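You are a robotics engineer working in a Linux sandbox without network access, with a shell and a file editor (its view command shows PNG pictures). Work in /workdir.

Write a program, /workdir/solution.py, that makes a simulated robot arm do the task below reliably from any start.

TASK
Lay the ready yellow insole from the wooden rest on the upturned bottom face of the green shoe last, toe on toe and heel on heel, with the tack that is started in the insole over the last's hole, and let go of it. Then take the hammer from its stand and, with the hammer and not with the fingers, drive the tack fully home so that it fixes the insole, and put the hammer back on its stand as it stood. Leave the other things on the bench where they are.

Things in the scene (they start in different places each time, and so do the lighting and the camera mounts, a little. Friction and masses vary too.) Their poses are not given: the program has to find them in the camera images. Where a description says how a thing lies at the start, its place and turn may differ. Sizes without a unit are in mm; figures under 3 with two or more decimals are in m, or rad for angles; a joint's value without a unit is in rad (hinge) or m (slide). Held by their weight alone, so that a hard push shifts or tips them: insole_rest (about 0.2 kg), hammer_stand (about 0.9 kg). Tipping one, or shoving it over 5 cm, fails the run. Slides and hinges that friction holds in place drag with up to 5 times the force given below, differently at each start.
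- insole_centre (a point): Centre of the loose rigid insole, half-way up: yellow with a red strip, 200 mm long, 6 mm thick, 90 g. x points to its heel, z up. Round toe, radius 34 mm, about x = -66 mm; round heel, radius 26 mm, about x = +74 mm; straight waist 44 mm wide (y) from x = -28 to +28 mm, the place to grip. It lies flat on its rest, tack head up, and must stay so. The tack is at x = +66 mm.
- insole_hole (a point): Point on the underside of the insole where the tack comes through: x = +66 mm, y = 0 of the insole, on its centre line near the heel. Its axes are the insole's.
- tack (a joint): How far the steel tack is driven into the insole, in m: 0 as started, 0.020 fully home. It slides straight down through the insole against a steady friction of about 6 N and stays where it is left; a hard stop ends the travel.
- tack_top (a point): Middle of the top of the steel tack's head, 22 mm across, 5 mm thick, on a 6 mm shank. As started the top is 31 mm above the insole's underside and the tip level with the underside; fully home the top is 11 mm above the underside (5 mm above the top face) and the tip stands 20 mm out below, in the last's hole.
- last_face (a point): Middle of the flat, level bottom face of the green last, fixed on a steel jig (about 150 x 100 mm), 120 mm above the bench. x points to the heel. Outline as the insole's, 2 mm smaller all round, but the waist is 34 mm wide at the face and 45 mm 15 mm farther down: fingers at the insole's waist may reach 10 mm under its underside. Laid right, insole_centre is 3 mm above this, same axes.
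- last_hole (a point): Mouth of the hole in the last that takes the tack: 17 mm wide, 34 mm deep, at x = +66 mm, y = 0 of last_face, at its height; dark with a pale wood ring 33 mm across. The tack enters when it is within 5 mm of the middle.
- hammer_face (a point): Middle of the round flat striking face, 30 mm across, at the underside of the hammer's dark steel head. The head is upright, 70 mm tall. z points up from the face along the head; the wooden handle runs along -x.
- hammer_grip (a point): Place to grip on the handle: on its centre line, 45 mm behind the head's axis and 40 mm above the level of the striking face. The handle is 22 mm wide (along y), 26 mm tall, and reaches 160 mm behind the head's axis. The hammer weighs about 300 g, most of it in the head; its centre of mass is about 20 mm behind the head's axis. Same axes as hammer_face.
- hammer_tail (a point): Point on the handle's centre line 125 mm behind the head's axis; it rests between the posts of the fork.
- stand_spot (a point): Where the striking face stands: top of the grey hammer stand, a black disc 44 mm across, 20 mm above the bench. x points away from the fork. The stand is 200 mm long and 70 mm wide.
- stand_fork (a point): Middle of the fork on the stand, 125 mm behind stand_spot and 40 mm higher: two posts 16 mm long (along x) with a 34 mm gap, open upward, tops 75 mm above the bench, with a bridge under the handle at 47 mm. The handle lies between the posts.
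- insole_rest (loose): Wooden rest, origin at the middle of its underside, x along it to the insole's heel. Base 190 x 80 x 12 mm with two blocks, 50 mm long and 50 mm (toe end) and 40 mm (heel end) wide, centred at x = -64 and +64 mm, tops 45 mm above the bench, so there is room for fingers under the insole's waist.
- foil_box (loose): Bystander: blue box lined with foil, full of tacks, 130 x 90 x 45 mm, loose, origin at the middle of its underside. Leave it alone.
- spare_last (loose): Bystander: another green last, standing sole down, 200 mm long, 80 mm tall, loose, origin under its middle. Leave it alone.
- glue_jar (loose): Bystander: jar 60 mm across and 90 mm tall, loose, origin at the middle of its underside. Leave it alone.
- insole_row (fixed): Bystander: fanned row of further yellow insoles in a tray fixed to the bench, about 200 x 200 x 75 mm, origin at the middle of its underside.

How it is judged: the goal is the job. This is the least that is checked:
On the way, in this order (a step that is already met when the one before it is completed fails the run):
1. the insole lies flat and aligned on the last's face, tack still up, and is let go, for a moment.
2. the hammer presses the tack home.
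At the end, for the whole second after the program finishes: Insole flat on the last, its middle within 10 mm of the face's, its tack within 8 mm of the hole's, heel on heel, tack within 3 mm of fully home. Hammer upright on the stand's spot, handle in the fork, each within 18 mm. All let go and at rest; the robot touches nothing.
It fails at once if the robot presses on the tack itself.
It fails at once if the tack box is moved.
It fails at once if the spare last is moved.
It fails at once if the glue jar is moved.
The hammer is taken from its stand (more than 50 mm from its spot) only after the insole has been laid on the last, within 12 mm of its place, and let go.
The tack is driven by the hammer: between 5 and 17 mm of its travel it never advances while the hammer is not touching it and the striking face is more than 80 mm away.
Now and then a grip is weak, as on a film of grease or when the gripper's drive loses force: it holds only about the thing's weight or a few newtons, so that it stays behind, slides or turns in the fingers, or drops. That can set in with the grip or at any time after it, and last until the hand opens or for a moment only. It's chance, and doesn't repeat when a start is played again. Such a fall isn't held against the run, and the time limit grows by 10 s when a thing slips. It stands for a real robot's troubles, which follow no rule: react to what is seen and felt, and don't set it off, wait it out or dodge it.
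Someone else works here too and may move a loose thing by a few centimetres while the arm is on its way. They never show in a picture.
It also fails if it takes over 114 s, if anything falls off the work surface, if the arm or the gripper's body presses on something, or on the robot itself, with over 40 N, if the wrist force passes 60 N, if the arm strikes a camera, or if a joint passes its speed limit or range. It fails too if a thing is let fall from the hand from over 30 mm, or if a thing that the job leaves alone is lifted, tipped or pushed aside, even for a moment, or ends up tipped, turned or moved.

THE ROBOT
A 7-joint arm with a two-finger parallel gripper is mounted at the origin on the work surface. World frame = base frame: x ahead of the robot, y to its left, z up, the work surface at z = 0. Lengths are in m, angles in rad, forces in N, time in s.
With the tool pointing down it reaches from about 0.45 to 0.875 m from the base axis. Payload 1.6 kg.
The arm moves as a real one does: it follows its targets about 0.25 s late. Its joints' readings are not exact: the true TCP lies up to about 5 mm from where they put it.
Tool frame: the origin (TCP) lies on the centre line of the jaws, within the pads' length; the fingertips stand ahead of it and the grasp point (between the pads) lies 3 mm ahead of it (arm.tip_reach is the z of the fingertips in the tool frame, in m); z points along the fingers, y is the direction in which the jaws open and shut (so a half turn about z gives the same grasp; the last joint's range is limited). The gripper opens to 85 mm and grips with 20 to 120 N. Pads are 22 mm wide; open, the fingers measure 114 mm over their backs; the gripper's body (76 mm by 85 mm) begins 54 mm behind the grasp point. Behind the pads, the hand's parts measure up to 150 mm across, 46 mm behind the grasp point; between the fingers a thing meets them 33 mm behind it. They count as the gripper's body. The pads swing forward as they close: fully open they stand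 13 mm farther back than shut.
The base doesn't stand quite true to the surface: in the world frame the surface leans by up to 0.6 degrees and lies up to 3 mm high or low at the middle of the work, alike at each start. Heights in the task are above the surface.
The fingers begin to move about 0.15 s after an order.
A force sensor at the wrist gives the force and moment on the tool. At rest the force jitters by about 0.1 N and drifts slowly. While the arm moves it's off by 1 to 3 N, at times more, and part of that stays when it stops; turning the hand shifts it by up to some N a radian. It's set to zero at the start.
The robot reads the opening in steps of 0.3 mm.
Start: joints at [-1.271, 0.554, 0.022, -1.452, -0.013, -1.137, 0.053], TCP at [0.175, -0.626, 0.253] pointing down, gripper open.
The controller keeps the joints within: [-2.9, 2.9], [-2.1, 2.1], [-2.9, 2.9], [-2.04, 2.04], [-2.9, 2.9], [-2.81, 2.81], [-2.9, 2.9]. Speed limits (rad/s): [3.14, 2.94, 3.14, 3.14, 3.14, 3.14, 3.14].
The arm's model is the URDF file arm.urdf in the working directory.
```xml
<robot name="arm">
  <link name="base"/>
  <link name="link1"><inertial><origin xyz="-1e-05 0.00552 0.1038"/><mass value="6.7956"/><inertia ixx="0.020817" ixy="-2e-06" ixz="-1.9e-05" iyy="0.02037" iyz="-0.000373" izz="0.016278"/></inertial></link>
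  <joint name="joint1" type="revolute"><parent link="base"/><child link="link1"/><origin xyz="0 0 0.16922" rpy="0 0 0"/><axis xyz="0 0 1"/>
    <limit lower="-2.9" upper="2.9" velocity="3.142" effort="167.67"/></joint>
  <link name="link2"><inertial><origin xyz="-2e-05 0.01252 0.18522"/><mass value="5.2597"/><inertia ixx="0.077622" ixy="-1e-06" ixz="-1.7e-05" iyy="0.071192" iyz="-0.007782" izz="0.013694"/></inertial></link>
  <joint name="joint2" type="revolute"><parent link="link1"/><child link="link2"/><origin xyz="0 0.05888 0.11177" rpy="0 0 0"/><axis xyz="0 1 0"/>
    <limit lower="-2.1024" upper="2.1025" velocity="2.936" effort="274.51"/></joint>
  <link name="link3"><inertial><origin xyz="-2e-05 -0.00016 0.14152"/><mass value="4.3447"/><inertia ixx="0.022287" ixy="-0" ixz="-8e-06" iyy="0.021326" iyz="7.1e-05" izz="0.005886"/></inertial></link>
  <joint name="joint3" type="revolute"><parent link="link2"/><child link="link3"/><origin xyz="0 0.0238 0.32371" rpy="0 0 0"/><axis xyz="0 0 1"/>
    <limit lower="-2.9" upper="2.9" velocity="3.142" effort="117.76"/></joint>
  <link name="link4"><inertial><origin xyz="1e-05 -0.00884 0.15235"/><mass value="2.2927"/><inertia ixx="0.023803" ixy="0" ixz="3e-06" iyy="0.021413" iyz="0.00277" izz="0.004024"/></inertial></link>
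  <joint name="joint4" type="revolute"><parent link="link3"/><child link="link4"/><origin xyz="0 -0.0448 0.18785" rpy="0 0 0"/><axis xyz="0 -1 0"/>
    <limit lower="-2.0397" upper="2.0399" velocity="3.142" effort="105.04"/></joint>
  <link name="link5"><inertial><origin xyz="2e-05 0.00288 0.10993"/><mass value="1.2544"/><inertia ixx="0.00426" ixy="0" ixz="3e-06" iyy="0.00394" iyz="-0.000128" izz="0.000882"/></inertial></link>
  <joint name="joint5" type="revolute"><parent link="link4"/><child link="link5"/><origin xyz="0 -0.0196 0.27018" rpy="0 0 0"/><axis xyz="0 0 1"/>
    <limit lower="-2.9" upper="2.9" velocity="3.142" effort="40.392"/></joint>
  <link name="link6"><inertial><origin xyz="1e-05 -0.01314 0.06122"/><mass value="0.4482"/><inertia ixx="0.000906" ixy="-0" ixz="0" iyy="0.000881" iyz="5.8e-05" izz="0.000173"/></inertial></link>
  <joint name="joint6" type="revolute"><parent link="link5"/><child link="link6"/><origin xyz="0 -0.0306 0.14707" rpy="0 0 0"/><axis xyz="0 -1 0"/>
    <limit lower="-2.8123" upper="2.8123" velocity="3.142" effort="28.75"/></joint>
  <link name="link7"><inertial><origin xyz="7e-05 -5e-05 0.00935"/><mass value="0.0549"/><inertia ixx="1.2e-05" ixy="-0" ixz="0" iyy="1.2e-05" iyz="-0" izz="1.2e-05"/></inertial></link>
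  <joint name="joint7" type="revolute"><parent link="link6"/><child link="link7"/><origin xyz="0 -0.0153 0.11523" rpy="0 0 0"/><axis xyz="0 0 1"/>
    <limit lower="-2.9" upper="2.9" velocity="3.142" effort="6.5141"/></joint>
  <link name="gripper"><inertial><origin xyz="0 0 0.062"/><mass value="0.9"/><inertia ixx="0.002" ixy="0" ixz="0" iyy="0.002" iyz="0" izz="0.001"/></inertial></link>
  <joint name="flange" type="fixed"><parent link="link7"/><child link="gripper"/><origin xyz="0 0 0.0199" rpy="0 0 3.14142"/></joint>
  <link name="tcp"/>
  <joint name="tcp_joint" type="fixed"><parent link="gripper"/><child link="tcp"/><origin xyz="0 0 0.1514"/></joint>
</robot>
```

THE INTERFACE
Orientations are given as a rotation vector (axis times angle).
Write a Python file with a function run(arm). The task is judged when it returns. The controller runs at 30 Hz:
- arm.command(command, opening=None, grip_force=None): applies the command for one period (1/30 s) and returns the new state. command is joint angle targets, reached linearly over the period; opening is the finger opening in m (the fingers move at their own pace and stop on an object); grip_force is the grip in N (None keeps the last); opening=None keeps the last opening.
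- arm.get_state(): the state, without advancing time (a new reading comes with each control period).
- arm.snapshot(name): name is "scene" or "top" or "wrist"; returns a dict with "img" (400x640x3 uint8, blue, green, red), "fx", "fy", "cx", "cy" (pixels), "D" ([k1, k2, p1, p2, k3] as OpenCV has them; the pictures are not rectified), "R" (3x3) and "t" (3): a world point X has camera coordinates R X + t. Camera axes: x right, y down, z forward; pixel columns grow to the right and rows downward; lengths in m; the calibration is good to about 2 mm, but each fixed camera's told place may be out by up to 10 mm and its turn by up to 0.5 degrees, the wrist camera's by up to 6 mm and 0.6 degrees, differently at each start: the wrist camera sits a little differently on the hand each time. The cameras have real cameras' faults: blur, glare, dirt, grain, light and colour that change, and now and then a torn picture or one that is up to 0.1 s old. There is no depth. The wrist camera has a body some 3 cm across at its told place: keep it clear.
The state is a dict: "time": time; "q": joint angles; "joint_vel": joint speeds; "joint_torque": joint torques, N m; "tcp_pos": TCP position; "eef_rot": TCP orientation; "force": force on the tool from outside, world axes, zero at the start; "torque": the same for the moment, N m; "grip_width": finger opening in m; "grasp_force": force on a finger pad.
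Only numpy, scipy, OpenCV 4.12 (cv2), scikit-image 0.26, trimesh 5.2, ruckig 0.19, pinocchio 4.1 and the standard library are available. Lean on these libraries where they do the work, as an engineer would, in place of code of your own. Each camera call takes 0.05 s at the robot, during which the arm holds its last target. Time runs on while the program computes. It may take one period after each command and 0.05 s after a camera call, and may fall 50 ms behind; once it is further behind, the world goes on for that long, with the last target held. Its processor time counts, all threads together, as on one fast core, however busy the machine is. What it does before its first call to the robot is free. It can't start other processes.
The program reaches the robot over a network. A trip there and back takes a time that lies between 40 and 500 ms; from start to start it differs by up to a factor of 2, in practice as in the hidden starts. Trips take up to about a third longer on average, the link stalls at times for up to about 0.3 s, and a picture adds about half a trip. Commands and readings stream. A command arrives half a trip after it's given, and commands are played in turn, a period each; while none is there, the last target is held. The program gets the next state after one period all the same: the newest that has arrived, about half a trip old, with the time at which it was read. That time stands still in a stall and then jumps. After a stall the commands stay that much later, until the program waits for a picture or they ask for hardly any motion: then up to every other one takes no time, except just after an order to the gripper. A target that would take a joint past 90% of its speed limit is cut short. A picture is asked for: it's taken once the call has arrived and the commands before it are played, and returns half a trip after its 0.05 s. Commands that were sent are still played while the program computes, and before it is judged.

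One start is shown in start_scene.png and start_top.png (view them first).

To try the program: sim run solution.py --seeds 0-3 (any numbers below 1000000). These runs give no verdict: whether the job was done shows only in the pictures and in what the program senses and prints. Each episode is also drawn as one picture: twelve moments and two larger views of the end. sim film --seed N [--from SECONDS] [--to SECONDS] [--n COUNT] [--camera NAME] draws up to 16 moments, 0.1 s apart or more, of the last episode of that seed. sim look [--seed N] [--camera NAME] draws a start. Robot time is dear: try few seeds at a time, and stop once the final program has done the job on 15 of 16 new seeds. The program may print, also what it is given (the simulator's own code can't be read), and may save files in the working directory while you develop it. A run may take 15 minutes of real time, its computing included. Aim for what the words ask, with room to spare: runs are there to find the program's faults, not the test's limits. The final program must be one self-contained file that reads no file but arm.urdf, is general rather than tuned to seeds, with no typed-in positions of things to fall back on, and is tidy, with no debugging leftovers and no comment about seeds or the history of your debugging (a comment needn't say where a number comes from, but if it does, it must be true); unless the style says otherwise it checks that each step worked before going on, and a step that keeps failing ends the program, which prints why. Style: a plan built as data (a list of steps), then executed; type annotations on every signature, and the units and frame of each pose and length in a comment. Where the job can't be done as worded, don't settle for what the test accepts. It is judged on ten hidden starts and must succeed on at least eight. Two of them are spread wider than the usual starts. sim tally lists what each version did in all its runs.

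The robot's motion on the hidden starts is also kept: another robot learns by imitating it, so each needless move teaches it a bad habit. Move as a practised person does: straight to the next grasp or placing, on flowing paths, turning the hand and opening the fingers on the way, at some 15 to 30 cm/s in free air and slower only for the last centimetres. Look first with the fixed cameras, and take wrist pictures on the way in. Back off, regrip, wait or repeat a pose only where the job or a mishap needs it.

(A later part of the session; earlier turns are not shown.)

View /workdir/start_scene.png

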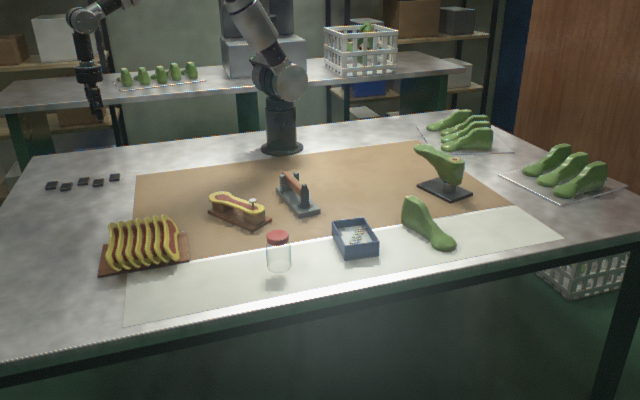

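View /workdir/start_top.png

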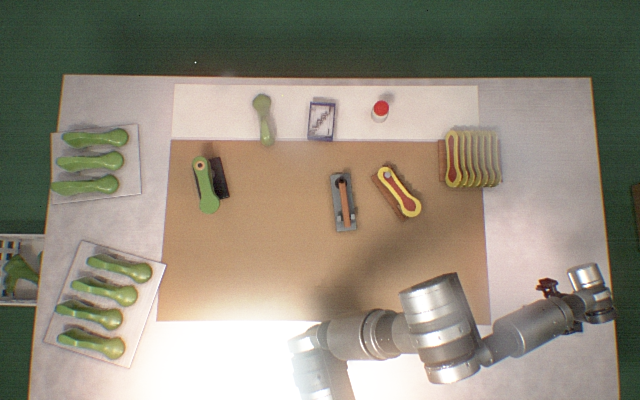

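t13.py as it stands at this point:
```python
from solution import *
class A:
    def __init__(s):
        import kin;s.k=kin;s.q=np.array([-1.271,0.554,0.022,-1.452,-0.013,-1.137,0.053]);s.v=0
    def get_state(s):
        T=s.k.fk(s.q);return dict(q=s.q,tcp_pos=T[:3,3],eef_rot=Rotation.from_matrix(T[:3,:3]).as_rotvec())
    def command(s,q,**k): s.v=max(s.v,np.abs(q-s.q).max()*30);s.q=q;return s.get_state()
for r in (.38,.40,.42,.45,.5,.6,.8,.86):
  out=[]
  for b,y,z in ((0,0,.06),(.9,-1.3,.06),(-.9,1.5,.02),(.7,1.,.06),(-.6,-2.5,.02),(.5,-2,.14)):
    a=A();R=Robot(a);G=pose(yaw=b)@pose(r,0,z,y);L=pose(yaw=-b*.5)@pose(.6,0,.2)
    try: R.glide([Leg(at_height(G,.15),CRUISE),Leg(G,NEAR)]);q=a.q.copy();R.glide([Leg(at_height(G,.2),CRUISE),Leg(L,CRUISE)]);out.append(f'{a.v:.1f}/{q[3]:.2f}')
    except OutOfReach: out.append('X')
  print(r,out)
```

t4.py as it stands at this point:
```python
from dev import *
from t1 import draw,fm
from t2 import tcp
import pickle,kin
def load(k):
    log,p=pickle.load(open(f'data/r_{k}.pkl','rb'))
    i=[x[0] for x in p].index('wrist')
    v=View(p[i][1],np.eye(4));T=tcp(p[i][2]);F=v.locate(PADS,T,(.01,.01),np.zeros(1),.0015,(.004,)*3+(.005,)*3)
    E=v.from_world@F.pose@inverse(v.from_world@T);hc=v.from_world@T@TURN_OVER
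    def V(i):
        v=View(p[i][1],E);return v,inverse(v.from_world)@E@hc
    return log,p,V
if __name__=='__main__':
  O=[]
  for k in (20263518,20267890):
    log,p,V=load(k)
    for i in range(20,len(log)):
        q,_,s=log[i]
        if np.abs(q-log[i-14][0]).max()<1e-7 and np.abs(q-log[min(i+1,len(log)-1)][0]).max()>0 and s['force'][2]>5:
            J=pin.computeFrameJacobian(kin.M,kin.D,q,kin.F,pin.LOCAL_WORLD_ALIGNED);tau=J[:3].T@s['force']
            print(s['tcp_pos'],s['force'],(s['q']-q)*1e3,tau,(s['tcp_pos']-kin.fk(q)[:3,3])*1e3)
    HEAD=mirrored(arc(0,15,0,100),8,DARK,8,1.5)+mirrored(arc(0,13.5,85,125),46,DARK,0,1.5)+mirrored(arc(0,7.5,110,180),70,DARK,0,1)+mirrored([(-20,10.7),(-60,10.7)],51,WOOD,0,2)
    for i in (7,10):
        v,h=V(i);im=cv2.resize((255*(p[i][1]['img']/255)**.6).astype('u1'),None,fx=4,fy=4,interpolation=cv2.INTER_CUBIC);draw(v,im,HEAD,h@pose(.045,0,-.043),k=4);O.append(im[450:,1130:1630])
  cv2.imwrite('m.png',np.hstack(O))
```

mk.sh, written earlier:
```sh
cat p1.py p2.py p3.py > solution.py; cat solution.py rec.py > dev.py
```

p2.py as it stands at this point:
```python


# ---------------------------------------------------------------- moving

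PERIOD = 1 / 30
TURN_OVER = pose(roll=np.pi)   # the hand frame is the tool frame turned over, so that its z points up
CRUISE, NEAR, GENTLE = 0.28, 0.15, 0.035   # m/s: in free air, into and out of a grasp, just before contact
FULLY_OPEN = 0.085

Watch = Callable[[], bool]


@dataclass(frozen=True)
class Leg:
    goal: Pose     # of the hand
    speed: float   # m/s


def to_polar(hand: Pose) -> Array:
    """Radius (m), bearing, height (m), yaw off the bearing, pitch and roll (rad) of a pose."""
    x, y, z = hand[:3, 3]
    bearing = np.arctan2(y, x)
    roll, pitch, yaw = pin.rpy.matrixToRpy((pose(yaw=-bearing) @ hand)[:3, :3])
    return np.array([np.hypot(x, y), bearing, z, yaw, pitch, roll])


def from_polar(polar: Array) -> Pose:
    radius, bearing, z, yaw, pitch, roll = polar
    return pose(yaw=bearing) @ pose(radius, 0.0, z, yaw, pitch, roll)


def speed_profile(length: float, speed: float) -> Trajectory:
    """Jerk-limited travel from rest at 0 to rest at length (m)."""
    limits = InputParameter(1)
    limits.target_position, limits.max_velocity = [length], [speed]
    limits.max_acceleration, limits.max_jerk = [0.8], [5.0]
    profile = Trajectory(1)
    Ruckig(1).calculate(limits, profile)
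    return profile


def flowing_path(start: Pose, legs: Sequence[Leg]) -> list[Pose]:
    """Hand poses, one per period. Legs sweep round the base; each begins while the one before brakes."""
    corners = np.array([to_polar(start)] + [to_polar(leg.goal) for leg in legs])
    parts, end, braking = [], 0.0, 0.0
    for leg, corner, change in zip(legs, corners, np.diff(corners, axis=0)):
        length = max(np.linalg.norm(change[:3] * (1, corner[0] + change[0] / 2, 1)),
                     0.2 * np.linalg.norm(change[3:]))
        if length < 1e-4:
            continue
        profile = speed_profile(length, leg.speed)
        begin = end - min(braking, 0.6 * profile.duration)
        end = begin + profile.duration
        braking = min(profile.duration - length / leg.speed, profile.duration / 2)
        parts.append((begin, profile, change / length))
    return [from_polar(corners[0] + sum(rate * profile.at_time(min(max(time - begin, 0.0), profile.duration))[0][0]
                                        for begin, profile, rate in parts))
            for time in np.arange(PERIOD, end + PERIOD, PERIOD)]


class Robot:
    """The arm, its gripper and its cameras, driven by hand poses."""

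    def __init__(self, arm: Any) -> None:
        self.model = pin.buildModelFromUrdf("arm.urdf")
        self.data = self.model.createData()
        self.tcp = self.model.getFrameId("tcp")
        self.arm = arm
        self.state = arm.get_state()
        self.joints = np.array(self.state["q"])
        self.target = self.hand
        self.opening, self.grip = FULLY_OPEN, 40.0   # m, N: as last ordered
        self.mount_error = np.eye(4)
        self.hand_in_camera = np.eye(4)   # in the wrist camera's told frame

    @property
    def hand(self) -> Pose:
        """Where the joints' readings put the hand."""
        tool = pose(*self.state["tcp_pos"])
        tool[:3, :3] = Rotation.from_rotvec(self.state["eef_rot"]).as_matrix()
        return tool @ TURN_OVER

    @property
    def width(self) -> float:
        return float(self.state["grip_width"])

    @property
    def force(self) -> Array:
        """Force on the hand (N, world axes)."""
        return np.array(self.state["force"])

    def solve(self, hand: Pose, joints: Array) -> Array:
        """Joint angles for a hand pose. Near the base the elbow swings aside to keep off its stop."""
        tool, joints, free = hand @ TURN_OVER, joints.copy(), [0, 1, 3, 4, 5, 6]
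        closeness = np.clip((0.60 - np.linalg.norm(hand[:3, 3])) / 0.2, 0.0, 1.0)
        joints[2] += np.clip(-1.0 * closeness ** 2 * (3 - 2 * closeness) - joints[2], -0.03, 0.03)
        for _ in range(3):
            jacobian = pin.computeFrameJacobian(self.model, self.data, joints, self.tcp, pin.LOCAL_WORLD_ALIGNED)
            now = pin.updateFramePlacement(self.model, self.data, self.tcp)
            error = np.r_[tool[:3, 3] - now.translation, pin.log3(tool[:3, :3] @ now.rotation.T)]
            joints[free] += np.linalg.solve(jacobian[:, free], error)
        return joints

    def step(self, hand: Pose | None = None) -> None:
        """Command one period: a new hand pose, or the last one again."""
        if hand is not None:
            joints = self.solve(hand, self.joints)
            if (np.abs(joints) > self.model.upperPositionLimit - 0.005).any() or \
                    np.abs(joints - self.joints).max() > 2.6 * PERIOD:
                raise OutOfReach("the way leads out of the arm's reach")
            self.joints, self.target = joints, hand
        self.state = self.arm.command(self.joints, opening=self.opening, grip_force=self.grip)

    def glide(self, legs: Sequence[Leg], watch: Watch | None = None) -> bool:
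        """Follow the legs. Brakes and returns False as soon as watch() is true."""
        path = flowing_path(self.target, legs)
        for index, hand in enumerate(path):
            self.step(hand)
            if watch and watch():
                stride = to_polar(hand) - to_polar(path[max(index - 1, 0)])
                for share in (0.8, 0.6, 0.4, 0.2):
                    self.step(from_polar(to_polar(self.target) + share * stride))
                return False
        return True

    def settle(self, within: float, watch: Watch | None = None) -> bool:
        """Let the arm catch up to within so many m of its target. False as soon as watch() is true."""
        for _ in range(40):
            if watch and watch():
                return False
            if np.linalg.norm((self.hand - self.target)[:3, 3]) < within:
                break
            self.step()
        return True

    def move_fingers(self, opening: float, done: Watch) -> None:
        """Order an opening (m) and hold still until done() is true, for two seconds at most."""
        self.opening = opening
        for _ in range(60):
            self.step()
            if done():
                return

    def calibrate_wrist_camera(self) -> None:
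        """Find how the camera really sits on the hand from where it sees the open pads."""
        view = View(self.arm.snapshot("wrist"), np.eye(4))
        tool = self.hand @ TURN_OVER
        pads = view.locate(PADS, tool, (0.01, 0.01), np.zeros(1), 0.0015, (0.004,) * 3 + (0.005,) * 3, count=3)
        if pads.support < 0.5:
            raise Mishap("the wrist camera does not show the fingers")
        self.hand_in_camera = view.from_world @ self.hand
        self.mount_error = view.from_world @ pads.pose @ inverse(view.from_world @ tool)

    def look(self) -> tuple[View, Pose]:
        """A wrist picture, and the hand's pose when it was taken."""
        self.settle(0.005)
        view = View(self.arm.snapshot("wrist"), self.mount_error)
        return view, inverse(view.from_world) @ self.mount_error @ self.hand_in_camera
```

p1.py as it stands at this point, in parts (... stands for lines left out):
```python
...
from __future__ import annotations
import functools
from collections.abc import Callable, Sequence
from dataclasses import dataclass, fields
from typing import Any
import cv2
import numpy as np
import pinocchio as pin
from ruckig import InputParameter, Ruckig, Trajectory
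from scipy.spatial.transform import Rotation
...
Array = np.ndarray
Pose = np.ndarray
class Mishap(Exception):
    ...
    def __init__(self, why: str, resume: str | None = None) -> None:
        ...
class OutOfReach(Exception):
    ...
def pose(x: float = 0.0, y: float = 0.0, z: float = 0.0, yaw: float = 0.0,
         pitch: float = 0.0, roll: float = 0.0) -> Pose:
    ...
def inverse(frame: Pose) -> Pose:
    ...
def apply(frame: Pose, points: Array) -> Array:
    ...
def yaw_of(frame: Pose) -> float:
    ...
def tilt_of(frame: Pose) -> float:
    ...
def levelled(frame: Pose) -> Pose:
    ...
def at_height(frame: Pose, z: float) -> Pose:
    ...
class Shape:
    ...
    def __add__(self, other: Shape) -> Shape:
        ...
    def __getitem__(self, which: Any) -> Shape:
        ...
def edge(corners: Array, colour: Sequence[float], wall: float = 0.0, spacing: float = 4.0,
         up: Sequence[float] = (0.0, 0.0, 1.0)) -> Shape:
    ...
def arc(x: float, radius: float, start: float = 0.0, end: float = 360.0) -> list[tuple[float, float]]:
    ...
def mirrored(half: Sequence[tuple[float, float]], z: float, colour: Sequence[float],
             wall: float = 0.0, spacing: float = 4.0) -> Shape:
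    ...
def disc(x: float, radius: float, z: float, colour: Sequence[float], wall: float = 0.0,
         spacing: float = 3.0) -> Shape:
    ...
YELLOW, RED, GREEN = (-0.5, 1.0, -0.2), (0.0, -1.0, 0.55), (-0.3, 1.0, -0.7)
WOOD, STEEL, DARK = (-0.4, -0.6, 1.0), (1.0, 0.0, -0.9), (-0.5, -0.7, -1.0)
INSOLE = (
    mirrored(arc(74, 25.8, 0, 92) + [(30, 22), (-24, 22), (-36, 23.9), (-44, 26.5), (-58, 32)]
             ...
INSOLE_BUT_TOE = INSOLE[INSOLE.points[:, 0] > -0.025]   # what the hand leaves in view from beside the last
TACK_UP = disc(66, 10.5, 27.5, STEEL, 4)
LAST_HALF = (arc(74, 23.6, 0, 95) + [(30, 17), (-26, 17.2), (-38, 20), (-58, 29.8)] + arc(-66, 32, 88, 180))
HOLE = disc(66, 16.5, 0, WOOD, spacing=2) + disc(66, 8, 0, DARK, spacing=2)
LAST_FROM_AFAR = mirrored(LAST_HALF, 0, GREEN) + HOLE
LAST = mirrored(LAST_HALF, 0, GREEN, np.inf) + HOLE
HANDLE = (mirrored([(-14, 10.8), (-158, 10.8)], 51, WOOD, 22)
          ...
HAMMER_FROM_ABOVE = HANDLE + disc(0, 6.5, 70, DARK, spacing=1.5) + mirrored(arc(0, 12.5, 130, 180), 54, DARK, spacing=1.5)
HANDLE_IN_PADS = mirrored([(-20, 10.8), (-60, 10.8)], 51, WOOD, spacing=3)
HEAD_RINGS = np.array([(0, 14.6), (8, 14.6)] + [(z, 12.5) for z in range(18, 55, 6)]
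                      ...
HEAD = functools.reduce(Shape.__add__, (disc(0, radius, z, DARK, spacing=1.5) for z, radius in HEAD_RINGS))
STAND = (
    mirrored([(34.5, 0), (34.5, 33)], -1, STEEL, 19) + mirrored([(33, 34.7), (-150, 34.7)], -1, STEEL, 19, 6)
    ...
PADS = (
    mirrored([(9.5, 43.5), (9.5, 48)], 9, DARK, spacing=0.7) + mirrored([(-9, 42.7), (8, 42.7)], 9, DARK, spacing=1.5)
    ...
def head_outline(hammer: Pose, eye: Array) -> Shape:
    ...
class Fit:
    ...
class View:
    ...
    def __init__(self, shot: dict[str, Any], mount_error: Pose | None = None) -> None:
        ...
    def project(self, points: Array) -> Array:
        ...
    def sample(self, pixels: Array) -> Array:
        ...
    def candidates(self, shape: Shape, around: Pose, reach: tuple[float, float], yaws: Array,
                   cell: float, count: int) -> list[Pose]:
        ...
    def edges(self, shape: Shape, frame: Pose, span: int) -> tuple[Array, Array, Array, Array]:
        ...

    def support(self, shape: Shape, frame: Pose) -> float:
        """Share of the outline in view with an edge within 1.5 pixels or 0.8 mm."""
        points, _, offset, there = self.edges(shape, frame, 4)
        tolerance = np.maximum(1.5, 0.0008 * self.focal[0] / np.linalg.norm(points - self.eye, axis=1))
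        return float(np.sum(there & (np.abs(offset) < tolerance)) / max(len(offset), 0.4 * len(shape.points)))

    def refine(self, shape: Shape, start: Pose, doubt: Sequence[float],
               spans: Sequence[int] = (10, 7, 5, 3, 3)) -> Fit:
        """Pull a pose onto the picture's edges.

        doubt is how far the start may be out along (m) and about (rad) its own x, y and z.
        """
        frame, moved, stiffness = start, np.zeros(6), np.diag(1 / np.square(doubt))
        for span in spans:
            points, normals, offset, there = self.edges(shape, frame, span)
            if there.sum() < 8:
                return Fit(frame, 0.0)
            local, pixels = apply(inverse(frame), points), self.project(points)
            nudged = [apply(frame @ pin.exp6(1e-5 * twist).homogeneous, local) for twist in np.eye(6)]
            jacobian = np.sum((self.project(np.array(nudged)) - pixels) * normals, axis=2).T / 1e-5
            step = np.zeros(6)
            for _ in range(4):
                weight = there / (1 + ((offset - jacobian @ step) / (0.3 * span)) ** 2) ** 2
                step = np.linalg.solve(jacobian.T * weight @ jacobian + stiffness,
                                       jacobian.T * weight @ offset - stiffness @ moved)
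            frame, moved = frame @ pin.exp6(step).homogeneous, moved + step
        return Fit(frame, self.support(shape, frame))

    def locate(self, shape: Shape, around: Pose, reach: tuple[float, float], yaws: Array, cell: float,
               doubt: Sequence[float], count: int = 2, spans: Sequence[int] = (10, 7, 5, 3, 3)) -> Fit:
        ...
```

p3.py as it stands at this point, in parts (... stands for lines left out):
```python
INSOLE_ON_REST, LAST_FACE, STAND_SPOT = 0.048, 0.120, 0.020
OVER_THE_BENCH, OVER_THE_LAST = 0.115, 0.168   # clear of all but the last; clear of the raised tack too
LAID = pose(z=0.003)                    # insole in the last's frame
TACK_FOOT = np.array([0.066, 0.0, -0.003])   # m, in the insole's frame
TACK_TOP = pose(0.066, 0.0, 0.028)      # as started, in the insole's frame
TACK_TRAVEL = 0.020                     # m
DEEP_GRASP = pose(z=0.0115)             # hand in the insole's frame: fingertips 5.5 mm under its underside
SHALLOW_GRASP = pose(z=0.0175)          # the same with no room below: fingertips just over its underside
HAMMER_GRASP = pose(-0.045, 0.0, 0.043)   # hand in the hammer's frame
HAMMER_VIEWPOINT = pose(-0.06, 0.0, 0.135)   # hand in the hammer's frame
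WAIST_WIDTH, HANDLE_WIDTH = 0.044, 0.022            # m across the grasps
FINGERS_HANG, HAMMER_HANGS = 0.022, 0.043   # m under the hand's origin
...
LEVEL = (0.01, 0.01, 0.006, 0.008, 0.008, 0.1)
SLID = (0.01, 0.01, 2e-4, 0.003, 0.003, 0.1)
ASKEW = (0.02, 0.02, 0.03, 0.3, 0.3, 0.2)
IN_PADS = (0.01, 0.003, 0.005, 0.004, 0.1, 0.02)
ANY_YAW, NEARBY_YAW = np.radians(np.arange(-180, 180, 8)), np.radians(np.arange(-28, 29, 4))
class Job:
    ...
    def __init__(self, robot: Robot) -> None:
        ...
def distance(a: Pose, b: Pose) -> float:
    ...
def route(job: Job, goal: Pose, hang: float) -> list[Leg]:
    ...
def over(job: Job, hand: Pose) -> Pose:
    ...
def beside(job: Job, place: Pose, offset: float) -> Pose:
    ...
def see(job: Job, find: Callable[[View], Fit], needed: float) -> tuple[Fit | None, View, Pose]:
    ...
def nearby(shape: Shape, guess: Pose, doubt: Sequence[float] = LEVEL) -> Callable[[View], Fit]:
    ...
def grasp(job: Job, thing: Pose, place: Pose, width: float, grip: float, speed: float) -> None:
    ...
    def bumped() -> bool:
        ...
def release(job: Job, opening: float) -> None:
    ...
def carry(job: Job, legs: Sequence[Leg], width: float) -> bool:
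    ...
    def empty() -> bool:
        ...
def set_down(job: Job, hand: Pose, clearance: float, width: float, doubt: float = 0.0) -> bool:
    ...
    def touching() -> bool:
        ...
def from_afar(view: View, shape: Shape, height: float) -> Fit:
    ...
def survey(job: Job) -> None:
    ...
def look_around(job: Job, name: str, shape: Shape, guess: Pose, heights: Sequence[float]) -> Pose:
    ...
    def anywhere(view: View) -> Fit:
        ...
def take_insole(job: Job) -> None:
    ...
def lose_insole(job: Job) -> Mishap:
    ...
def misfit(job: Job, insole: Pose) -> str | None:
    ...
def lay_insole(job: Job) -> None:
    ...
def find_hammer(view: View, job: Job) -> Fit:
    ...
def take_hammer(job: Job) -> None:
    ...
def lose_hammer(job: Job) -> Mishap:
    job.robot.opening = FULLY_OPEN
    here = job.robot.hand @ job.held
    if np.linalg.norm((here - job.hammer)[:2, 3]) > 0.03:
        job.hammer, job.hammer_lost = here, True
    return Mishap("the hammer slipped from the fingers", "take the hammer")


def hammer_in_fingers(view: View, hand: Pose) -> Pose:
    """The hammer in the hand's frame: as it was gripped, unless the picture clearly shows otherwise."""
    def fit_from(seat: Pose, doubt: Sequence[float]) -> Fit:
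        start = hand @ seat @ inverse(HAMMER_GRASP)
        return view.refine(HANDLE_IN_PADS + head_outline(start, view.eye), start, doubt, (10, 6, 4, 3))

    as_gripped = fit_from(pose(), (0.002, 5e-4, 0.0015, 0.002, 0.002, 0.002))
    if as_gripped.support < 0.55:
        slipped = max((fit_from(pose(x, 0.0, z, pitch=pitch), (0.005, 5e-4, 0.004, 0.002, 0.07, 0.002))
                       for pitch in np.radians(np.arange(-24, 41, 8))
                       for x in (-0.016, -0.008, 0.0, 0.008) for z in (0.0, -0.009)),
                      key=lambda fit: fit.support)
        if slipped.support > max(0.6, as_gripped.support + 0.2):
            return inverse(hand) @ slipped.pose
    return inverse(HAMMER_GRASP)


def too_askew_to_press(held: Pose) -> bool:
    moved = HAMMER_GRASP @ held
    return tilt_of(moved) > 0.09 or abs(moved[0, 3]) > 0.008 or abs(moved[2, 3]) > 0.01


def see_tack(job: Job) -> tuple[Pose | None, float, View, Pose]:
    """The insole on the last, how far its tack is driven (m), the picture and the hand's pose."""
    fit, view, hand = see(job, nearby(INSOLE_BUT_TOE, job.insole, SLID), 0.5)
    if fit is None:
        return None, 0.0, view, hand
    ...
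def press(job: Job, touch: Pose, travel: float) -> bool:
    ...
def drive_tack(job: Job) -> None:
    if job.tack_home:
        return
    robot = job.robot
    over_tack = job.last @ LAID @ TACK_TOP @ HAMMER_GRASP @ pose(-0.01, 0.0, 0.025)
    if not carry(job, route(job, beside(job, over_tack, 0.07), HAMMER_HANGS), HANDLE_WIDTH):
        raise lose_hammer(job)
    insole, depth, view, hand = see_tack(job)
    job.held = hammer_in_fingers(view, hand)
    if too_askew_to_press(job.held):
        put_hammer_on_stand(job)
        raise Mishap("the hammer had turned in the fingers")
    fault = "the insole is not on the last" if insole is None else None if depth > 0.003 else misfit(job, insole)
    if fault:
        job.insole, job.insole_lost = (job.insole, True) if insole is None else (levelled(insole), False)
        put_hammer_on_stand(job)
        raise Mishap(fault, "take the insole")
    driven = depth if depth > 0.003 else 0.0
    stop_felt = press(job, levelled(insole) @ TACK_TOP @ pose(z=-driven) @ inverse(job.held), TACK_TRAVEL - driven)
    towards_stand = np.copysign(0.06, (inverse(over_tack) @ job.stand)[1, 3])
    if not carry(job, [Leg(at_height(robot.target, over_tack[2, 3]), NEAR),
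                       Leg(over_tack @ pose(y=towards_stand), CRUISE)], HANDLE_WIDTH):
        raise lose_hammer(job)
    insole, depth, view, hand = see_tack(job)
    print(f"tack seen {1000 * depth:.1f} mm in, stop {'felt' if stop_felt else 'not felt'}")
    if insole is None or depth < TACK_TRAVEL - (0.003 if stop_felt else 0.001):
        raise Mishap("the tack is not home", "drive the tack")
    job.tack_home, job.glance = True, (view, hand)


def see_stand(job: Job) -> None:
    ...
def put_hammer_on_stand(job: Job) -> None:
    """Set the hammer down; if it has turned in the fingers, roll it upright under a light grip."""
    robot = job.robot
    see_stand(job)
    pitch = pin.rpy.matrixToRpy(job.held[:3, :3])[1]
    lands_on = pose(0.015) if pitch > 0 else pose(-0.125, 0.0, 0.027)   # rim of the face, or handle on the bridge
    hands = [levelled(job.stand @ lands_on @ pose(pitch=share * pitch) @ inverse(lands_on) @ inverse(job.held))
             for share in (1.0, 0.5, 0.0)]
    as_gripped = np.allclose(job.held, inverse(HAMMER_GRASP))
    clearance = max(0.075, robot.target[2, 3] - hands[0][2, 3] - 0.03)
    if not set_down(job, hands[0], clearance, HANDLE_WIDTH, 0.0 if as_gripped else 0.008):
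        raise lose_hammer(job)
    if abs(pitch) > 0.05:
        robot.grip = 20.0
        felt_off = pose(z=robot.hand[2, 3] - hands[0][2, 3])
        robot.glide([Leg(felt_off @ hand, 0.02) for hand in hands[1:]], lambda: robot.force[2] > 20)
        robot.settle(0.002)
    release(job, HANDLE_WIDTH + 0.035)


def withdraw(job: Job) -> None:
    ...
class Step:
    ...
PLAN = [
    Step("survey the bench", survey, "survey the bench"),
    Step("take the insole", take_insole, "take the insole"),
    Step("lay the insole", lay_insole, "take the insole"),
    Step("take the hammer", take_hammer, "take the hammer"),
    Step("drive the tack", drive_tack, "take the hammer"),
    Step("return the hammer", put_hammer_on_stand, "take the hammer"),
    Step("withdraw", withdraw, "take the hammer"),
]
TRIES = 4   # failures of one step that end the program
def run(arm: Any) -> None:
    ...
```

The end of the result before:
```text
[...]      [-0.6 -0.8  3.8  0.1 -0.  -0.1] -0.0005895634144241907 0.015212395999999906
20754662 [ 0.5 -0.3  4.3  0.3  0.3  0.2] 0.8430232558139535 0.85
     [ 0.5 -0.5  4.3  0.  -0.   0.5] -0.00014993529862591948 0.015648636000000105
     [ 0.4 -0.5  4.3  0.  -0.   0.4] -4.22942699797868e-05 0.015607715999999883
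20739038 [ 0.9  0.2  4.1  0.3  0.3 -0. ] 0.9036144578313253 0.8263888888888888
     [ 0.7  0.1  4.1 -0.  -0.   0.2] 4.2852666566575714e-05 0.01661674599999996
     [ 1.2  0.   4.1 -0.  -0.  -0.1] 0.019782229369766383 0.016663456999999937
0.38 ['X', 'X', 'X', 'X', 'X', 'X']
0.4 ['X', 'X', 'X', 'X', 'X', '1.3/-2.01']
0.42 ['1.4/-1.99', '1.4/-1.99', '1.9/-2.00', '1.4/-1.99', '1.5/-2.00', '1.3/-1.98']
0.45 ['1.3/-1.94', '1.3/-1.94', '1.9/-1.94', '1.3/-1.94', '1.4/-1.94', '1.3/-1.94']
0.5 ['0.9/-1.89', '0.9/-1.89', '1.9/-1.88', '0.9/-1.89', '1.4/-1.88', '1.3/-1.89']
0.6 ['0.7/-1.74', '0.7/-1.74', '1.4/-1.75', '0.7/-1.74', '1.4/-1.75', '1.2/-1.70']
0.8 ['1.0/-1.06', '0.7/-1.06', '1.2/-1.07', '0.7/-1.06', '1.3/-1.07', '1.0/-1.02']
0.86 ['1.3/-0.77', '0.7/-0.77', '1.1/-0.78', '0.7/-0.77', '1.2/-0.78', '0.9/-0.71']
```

```bash
cd /workdir; cat > inj2.py <<'E'
_g=grasp;_n=[0]
def grasp(job,thing,place,width,grip,speed):
    if grip>100 and _n[0]<2:
        a=(-.35,.25)[_n[0]];_n[0]+=1;r=job.robot;print('inject pitched grip',a)
        hand=thing@place@pose(z=-.003,pitch=a)@pose(z=.003);r.grip=grip;r.opening=.052;job.held=inverse(place)
        r.glide([Leg(pose(z=.04)@hand,.1),Leg(hand,.1)]);r.settle(.002);r.move_fingers(0,lambda:r.state['grasp_force']>60);return
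    _g(job,thing,place,width,grip,speed)
E
cat dev.py inj2.py > dev1.py; sim run dev1.py --seeds 9
```

```text
seed 9: ran (19.15 s, 0.3 s of it while the program computed)
  peaks (forces smoothed over 0.04 s; joint_speed as a share of its limit): {'wrist_N': 11.97, 'joint_speed': 0.39}
  printed:
      . afar 622.8 196.6 48.1 0.0 -0.0 29.1 0.96
      . afar 564.6 -315.6 120.0 -0.0 0.0 11.3 0.85
      . afar 657.1 -19.7 20.1 -0.0 -0.0 -28.5 0.88
      . 5.7 take_insole ('613.7 191.6 52.0 0.1 -0.6 29.5', 0.92)
      . 10.8 lay_insole ('556.0 -322.0 119.1 0.1 -0.1 12.5', 0.81)
      . down 0.3 0.0 1.2 -0.0 -0.0 0.0 held -0.2 0.0 -11.8 0.0 -0.2 0.1
      . 13.3 lay_insole ('556.4 -322.0 123.2 0.3 0.1 12.4', 0.85)
      . on last 0.4 -0.1 4.1 0.3 0.1 -0.0
      . 16.2 take_hammer ('647.5 -24.9 22.0 -0.1 -0.0 -27.5', 0.65)
    inject pitched grip -0.35
    giving up in 'take the hammer': the way leads out of the arm's reach
    rec 21237356 weak at []
seed 9 drawn, picture: /workdir/pics/film_28_9.png
1 run
```

```bash
cd /workdir; python - <<'E'
def rep(a,b):
    global s
    assert a in s,a
    s=s.replace(a,b)
s=open('p2.py').read()
rep("closeness = np.clip((0.60 - np.linalg.norm(hand[:3, 3])) / 0.2, 0.0, 1.0)","closeness = np.clip((0.60 - np.linalg.norm(apply(hand, WRIST) - SHOULDER)) / 0.2, 0.0, 1.0)")
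rep("FULLY_OPEN = 0.085\n","FULLY_OPEN = 0.085   # m\nJOINT_SPEED = 2.2    # rad/s at most\nSHOULDER = np.array([0.0, 0.0, 0.281])   # m, world\nWRIST = np.array([0.0, 0.0, 0.287])      # m, in the hand's frame\n")
a=s.index('    def step(');b=s.index('    def glide')
s=s[:a]+'''    def step(self, hand: Pose | None = None) -> None:
        """Command a new hand pose, or the last one again: one period, or more if a joint needs them."""
        joints = self.joints if hand is None else self.solve(hand, self.joints)
        jump = np.abs(joints - self.joints).max()
        if jump > 0.3 or (np.abs(joints) > self.model.upperPositionLimit - 0.005).any():
            raise OutOfReach("the way leads out of the arm's reach")
        for command in np.linspace(self.joints, joints, 2 + int(jump / (JOINT_SPEED * PERIOD)))[1:]:
            self.state = self.arm.command(command, opening=self.opening, grip_force=self.grip)
        self.joints, self.target = joints, self.target if hand is None else hand

'''+s[b:]
open('p2.py','w').write(s)
E
sh mk.sh; python t13.py; python -c "
exec(open('t13.py').read().split('for r in')[0])
for a_ in (-.35,-.3,-.25):
  a=A();R=Robot(a);G=pose(.6475,-.025,.022,-.48)@HAMMER_GRASP
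  try: R.glide([Leg(at_height(G,.15),CRUISE),Leg(G@pose(pitch=a_),NEAR)]);print(a_,a.q,a.v)
  except OutOfReach: print('X')
"; cat dev.py inj2.py > dev1.py; sim run dev1.py --seeds 9
```

```text
0.38 ['X', 'X', 'X', 'X', 'X', 'X']
0.4 ['X', 'X', 'X', 'X', 'X', '1.3/-2.02']
0.42 ['1.4/-1.99', '1.4/-1.99', '1.9/-2.00', '1.4/-1.99', '1.5/-2.00', '1.3/-1.98']
0.45 ['1.3/-1.94', '1.3/-1.94', '1.9/-1.94', '1.3/-1.94', '1.4/-1.94', '1.3/-1.94']
0.5 ['0.9/-1.89', '0.9/-1.89', '1.9/-1.88', '0.9/-1.89', '1.4/-1.88', '1.3/-1.89']
0.6 ['0.7/-1.74', '0.7/-1.74', '1.4/-1.75', '0.7/-1.74', '1.4/-1.75', '1.2/-1.70']
0.8 ['1.0/-1.06', '0.7/-1.06', '1.2/-1.07', '0.7/-1.06', '1.3/-1.07', '1.0/-1.02']
0.86 ['1.3/-0.77', '0.7/-0.77', '1.1/-0.78', '0.7/-0.77', '1.2/-0.78', '0.9/-0.71']
-0.35 [ 0.36111831  0.72723824 -0.31872688 -1.90623184  0.02654088 -0.24673617
  0.60523778] 1.1333114932089083
-0.3 [ 0.28770569  0.70425063 -0.23733967 -1.89482122 -0.05264015 -0.30801028
  0.65291187] 1.0176778550695098
-0.25 [ 0.21913847  0.68911154 -0.16262622 -1.87762145 -0.09254798 -0.37331125
  0.66686777] 0.9012736686470513
seed 9: ran (57.47 s, 1.52 s of it while the program computed)
  peaks (forces smoothed over 0.04 s; joint_speed as a share of its limit): {'wrist_N': 34.22, 'joint_speed': 0.49}
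  printed:
      . afar 622.8 196.6 48.1 0.0 -0.0 29.1 0.96
      . afar 564.6 -315.6 120.0 -0.0 0.0 11.3 0.85
      . afar 657.1 -19.7 20.1 -0.0 -0.0 -28.5 0.88
      . 5.7 take_insole ('613.7 191.6 52.0 0.1 -0.6 29.5', 0.92)
      . 10.8 lay_insole ('556.1 -322.2 118.8 0.1 -0.1 12.5', 0.81)
      . down 0.3 0.1 1.3 -0.0 -0.0 0.0 held -0.2 0.1 -12.0 0.1 -0.3 0.1
      . 13.3 lay_insole ('556.5 -322.3 123.2 0.2 0.1 12.5', 0.86)
      . on last 0.4 -0.2 4.4 0.2 0.1 0.0
      . 16.2 take_hammer ('647.6 -24.9 22.2 -0.1 -0.0 -27.6', 0.66)
    inject pitched grip -0.35
      . 21.2 see_tack ('557.1 -322.1 123.2 0.0 -0.0 12.5', 0.71)
      . 23.6 see_stand ('647.6 -26.0 22.1 -0.0 -0.0 -27.5', 0.56)
      . down 0.1 0.1 -1.9 0.0 -0.0 0.0 held 27.2 0.1 -58.2 0.0 20.2 -0.0
    31.4 s, drive the tack: the hammer had turned in the fingers
      . 32.8 take_hammer ('649.5 -27.5 20.9 -0.0 -0.1 -26.4', 0.81)
    inject pitched grip 0.25
      . 37.8 see_tack ('557.2 -322.1 123.2 -0.0 -0.0 12.5', 0.7)
      . on last 1.1 -0.2 4.4 -0.0 -0.0 0.0
      . press end -3.8 cmd -7.7 F 10.3
      . 44.4 see_tack ('557.1 -322.1 123.2 0.0 -0.0 12.6', 0.73)
    tack seen 13.8 mm in, stop not felt
    44.4 s, drive the tack: the tack is not home
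      . 45.3 see_tack ('557.1 -322.1 123.2 0.0 -0.0 12.4', 0.68)
      . press end -2.7 cmd -5.1 F -2.8
      . 50.1 see_tack ('557.1 -322.1 123.2 0.0 -0.0 12.6', 0.75)
    tack seen 13.9 mm in, stop not felt
    50.1 s, drive the tack: the tack is not home
      . 51.1 see_tack ('557.1 -322.1 123.2 0.0 -0.0 12.4', 0.69)
      . press end -2.8 cmd -5.2 F -2.7
      . 55.7 see_tack ('557.1 -322.1 123.2 0.0 -0.0 12.5', 0.76)
    tack seen 13.6 mm in, stop not felt
    55.7 s, drive the tack: the tack is not home
    giving up: 'drive the tack' failed 4 times
    rec 21298862 weak at []
seed 9 drawn, picture: /workdir/pics/film_29_9.png
1 run
```

```bash
cd /workdir; cat > t14.py <<'E'
from t4 import *
log,p,V=load(21298862);O=[]
for i in [j for j,x in enumerate(p) if .018<x[2]['grip_width']<.024][:4]:
    v,h=V(i);im=cv2.resize((255*(p[i][1]['img']/255)**.7).astype('u1'),None,fx=2,fy=2)
    R=[]
    for pi in np.radians(np.arange(-24,41,8)):
      for x in (-.016,-.008,0,.008):
        for z in (0,-.009):
          st=h@pose(x,0,z,pitch=pi)@inverse(HAMMER_GRASP);sh=HANDLE_IN_PADS+head_outline(st,v.eye);f=v.refine(sh,st,(0.005,5e-4,0.004,0.002,0.07,0.002),(10,6,4,3));R.append((f.support,f.pose,sh))
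    R.sort(key=lambda r:-r[0]);st=h@inverse(HAMMER_GRASP);print(i,v.refine(HANDLE_IN_PADS+head_outline(st,v.eye),st,(0.002,5e-4,0.0015,0.002,0.002,0.002),(10,6,4,3)).support,[(round(r[0],2),fm(inverse(h)@r[1])[[0,2,4]].tolist()) for r in R[:4]])
    draw(v,im,R[0][2],R[0][1],k=2);O.append(im[:,500:950])
cv2.imwrite('m.png',np.hstack(O))
E
python t14.py
```

View /workdir/m.png

```text
6 0.31666666666666665 [(0.69, [19.8, -64.2, 26.7]), (0.67, [25.3, -63.8, 20.6]), (0.65, [25.8, -63.2, 20.1]), (0.65, [25.1, -64.3, 20.7])]
7 0.25833333333333336 [(0.66, [27.1, -58.3, 20.2]), (0.65, [27.4, -58.0, 20.1]), (0.62, [27.2, -57.6, 20.2]), (0.58, [27.2, -57.6, 20.4])]
9 0.4666666666666667 [(0.64, [50.3, -39.9, -5.1]), (0.64, [51.4, -35.6, -13.0]), (0.62, [50.0, -40.8, -4.2]), (0.57, [50.8, -37.7, -7.8])]
10 0.49166666666666664 [(0.65, [51.7, -31.4, -12.1]), (0.64, [52.1, -31.5, -12.7]), (0.62, [53.4, -31.3, -14.2]), (0.62, [52.0, -31.7, -12.5])]
```

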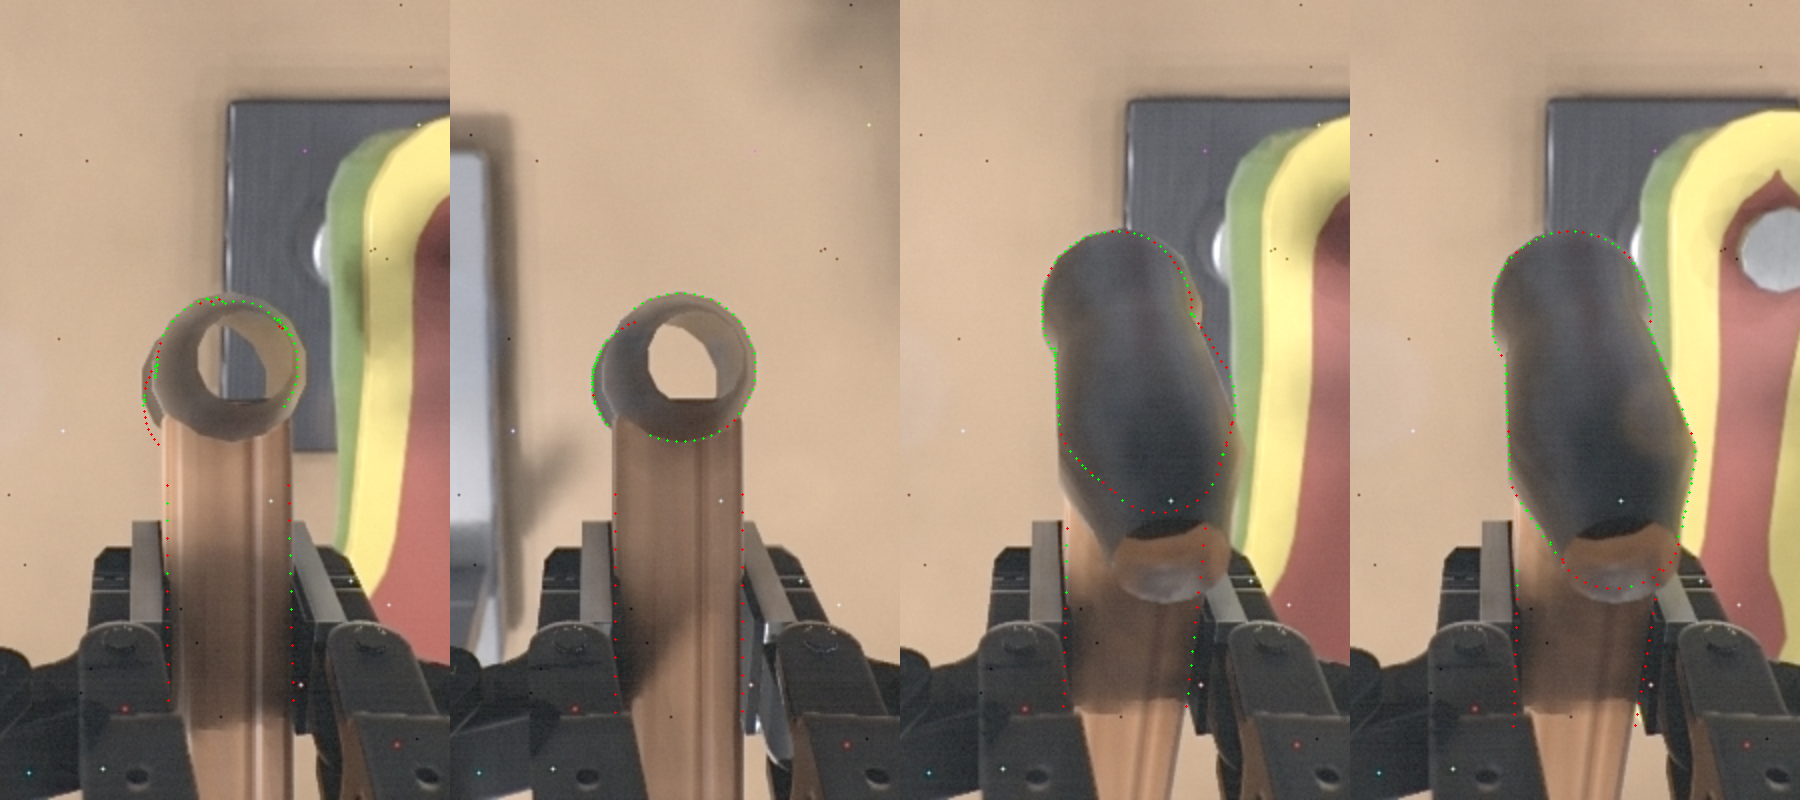

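```bash
cd /workdir; python - <<'E'
def rep(a,b):
    global s
    assert a in s,a
    s=s.replace(a,b)
s=open('p1.py').read()
rep("    def refine(",'''    def sharpness(self, shape: Shape, frame: Pose) -> float:
        """From 0 to 1, how plainly the colour changes across the outline, whichever way."""
        points, normals, _, _ = self.edges(shape, frame, 2)
        if not len(points):
            return 0.0
        inside, outside = self.sample(self.project(points) + np.array([-2.5, 2.5])[:, None, None] * normals)
        return float(np.mean(np.tanh(np.linalg.norm(inside - outside, axis=1) / 25)))

    def refine(''')
open('p1.py','w').write(s)
s=open('p3.py').read()
a=s.index('def hammer_in_fingers');b=s.index('def too_askew')
s=s[:a]+'''def hammer_in_fingers(view: View, hand: Pose) -> Pose:
    """The hammer in the hand's frame: as it was gripped, unless the picture clearly shows otherwise.

    The head mirrors its surroundings, so poses are ranked by the sharpness of its outline.
    """
    def fit_from(seat: Pose, doubt: Sequence[float]) -> Fit:
        start = hand @ seat @ inverse(HAMMER_GRASP)
        found = view.refine(HANDLE_IN_PADS + head_outline(start, view.eye), start, doubt, (10, 6, 4, 3)).pose
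        return Fit(found, view.sharpness(head_outline(found, view.eye), found))

    as_gripped = fit_from(pose(), (0.002, 5e-4, 0.0015, 0.002, 0.002, 0.002))
    if as_gripped.support < 0.6:
        slipped = max((fit_from(pose(x, 0.0, z, pitch=pitch), (0.004, 5e-4, 0.002, 0.002, 0.05, 0.002))
                       for pitch in np.radians(np.arange(-28, 43, 7))
                       for x, z in ((0.0, 0.0), (0.0, -0.008), (0.0, 0.008), (-0.008, 0.0), (0.008, 0.0))),
                      key=lambda fit: fit.support)
        if slipped.support > as_gripped.support + 0.2:
            return inverse(hand) @ slipped.pose
    return inverse(HAMMER_GRASP)


'''+s[b:]
rep('''        raise Mishap("the tack is not home", "drive the tack")''','''        put_hammer_on_stand(job)
        raise Mishap("the tack is not home")''')
rep('''    clearance = max(0.075, robot.target''','''    robot.grip = 40.0   # so that a tilt the picture missed gives way on landing
    clearance = max(0.075, robot.target''')
rep("    job.tack_home, job.glance = True, (view, hand)\n","    job.tack_home = True\n")
rep('''    print(f"tack seen''','''    job.glance = view, hand
    print(f"tack seen''')
open('p3.py','w').write(s)
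E
sh mk.sh; cat > t15.py <<'E'
from t4 import *
import glob,time
for f in sorted(glob.glob('data/r_*')):
    k=f[7:-4];log,p,V=load(k);out=[]
    for i,x in enumerate(p):
        if .018<x[2]['grip_width']<.024:
            v,h=V(i)
            if h[2,3]<.15:continue
            st=h@inverse(HAMMER_GRASP);g=v.refine(HANDLE_IN_PADS+head_outline(st,v.eye),st,(0.002,5e-4,0.0015,0.002,0.002,0.002),(10,6,4,3)).pose
            r=hammer_in_fingers(v,h);out.append(f"{v.sharpness(head_outline(g,v.eye),g):.2f}"+('' if tilt_of(r)==0 else f"{fm(r)[[0,2,4]].round().tolist()}{v.sharpness(head_outline(h@r,v.eye),h@r):.2f}"))
    print(k,*out)
E
python t15.py
```

```text
20263518 0.82 0.86 0.81 0.98
20267890 0.89 0.88 0.88 0.92
20739038 0.89 0.97 0.89 0.91 0.97
20746221 0.90 0.96 0.39[34.0, -43.0, 2.0]0.94 0.51[34.0, -44.0, 2.0]0.99 0.30[5.0, -62.0, 33.0]0.89 0.41[24.0, -49.0, 12.0]0.86 0.30[4.0, -62.0, 33.0]0.89 0.41[4.0, -62.0, 34.0]0.83
20754662 0.35[31.0, -46.0, 4.0]0.91 0.32[30.0, -48.0, 3.0]0.94 0.24[14.0, -58.0, 24.0]0.57 0.17[-4.0, -62.0, 39.0]0.80 0.25[12.0, -52.0, 28.0]0.50 0.18[12.0, -53.0, 24.0]0.48 0.23 0.52
20764808 0.91 0.98 0.88 0.98 0.89 0.98 0.90 0.98
20966186 0.78 0.80
20966264 0.90 0.92
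20966833 0.87 0.88 0.90
20968051 0.88 0.92 0.89
21135691 0.89 0.86 0.98
21135986 0.90 0.93
21140462 0.79 0.73 0.93
21167569
21237356
21298862 0.51[26.0, -63.0, 20.0]0.88 0.29[27.0, -59.0, 20.0]0.97 0.61 0.59[51.0, -38.0, -8.0]0.88 0.61 0.59[52.0, -31.0, -12.0]0.88 0.62 0.59[52.0, -33.0, -12.0]0.88
```

```bash
cd /workdir; sed -i 's/if as_gripped.support < 0.6:/if as_gripped.support < 0.7:/; s/(0.0, 0.008), (-0.008, 0.0), (0.008, 0.0))/(0.0, 0.008), (-0.008, 0.0), (-0.018, 0.0), (0.008, 0.0))/' p3.py; sh mk.sh
cat > inj3.py <<'E'
_g=grasp;_n=[0];_st={'n':0}
def grasp(job,thing,place,width,grip,speed):
    if grip>100:
        _n[0]+=1
        if _n[0]==2:
            r=job.robot;print('inject head-up grip')
            hand=thing@place@pose(z=-.003,pitch=.25)@pose(z=.003);r.grip=grip;r.opening=.052;job.held=inverse(place)
            r.glide([Leg(pose(z=.04)@hand,.1),Leg(hand,.1)]);r.settle(.002);r.move_fingers(0,lambda:r.state['grasp_force']>60);return
    _g(job,thing,place,width,grip,speed)
def _inject(s,o,g):
    if o==0 and g==120 and _n[0]==1:
        _st['n']+=1
        if 24<_st['n']<36: return .027,g
    return o,g
_sv=survey
def _survey(job):
    _sv(job);job.insole=pose(.03,-.03)@job.insole@pose(yaw=.2);job.hammer=job.stand=pose(-.03,.03)@job.stand@pose(yaw=-.2)
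PLAN[0]=Step(PLAN[0].name,_survey,PLAN[0].fallback)
_ss=see_stand
def see_stand(job):
    job.stand=pose(.025,.03)@job.stand;_ss(job)
E
cat dev.py inj3.py > dev1.py; sim run dev1.py --seeds 15-16
```

```text
seed 15: ran (51.64 s, 1.13 s of it while the program computed)
  peaks (forces smoothed over 0.04 s; joint_speed as a share of its limit): {'wrist_N': 28.0, 'joint_speed': 0.37}
  printed:
      . afar 517.9 -268.5 47.9 -0.0 0.0 8.6 0.97
      . afar 449.2 53.8 120.1 0.0 0.0 -20.9 0.99
      . afar 477.9 357.2 20.1 -0.1 -0.0 23.2 0.81
      . 3.7 take_insole ('518.9 -278.0 49.4 0.3 0.1 8.3', 0.91)
      . 8.6 lay_insole ('450.9 47.3 121.6 0.1 0.2 -21.1', 0.85)
      . down -0.0 -0.1 1.0 0.0 0.0 0.0 held 1.0 -0.0 -12.7 0.1 0.8 0.0
      . 11.1 lay_insole ('451.1 47.3 125.1 0.1 0.6 -21.1', 0.87)
      . on last 0.2 0.0 3.6 0.1 0.6 0.0
      . 14.0 take_hammer ('481.7 347.9 24.4 -0.0 -0.0 23.5', 0.68)
    17.7 s, drive the tack: the hammer slipped from the fingers
      . 18.9 take_hammer ('480.6 346.9 25.1 -0.0 -0.2 23.6', 0.85)
    inject head-up grip
      . 23.9 see_tack ('450.9 46.4 125.2 -0.1 -0.0 -20.7', 0.94)
      . 26.2 see_stand ('481.4 348.1 25.0 0.0 -0.0 24.3', 0.61)
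      . down -0.0 -0.0 5.0 -0.0 0.0 0.0 held 53.2 0.2 -30.2 0.1 -12.9 0.0
    31.9 s, drive the tack: the hammer had turned in the fingers
      . 33.2 take_hammer ('480.3 348.7 24.5 -0.0 -0.1 24.6', 0.85)
      . 37.8 see_tack ('450.8 46.4 125.2 -0.1 -0.0 -20.7', 0.92)
      . on last 0.3 -0.9 3.6 -0.1 -0.0 0.4
      . press end -1.3 cmd -4.7 F 16.9
      . 43.6 see_tack ('451.5 46.1 125.2 -0.0 -0.0 -20.9', 0.98)
    tack seen 19.0 mm in, stop felt
      . 45.6 see_stand ('481.3 348.2 24.5 0.0 0.0 24.2', 0.59)
      . down 0.2 0.0 0.6 0.0 -0.0 -0.0 held 45.0 0.0 -43.0 0.0 -0.0 0.0
      . 49.9 withdraw ('481.5 347.7 24.3 -0.0 -0.0 24.1', 0.85)
    done: the insole is tacked on the last and the hammer is back on its stand
    rec 21389256 weak at []
seed 16: ran (57.23 s, 1.04 s of it while the program computed)
  peaks (forces smoothed over 0.04 s; joint_speed as a share of its limit): {'wrist_N': 28.7, 'joint_speed': 0.19}
  printed:
      . afar 560.2 212.3 48.0 0.0 0.0 -7.0 0.97
      . afar 493.2 -207.7 120.0 -0.0 0.0 -7.2 0.99
      . afar 647.2 37.3 20.2 0.1 -0.0 20.0 0.86
      . 5.9 take_insole ('567.1 220.5 52.9 0.1 -0.2 -6.8', 0.81)
      . 11.1 lay_insole ('499.8 -198.6 120.0 0.0 -0.3 -6.7', 0.74)
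      . down 0.2 0.2 1.4 0.0 -0.0 0.0 held -0.0 0.1 -11.9 -0.1 1.6 -0.1
      . 13.8 lay_insole ('500.5 -198.6 123.8 0.1 0.1 -6.4', 0.92)
      . on last 0.7 0.0 3.7 0.1 0.1 0.3
      . 16.6 take_hammer ('654.4 45.6 21.6 -0.0 -0.1 20.1', 0.73)
    20.5 s, drive the tack: the hammer slipped from the fingers
      . 21.8 take_hammer ('654.2 45.2 22.2 0.0 -0.2 19.9', 0.81)
    inject head-up grip
      . 26.9 see_tack ('500.7 -199.1 123.8 -0.0 -0.0 -6.2', 0.81)
      . 29.4 see_stand ('654.5 46.0 22.2 0.0 -0.0 18.9', 0.64)
      . down -0.0 -0.0 3.1 -0.0 0.0 -0.0 held 52.9 0.3 -30.8 0.0 -13.6 -0.0
    35.8 s, drive the tack: the hammer had turned in the fingers
      . 37.2 take_hammer ('654.6 46.6 21.9 0.0 -0.1 19.6', 0.75)
      . 42.1 see_tack ('500.5 -199.1 123.9 -0.1 -0.0 -6.3', 0.91)
      . on last 0.8 -0.4 3.8 -0.1 -0.0 0.4
      . press end -1.3 cmd -6.1 F 16.2
      . 48.5 see_tack ('500.1 -199.0 123.9 -0.1 -0.0 -6.3', 0.91)
    tack seen 18.5 mm in, stop felt
      . 50.8 see_stand ('654.5 46.0 21.9 0.0 -0.0 19.0', 0.61)
      . down 0.1 -0.2 0.5 -0.0 -0.0 -0.0 held 45.0 0.0 -43.0 0.0 -0.0 0.0
      . 55.3 withdraw ('654.8 45.4 22.2 -0.0 -0.1 18.9', 0.71)
    done: the insole is tacked on the last and the hammer is back on its stand
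    rec 21392761 weak at [19.9, 19.9]
seed 15 drawn, picture: /workdir/pics/film_31_15.png
seed 16 drawn, picture: /workdir/pics/film_31_16.png
2 run
```

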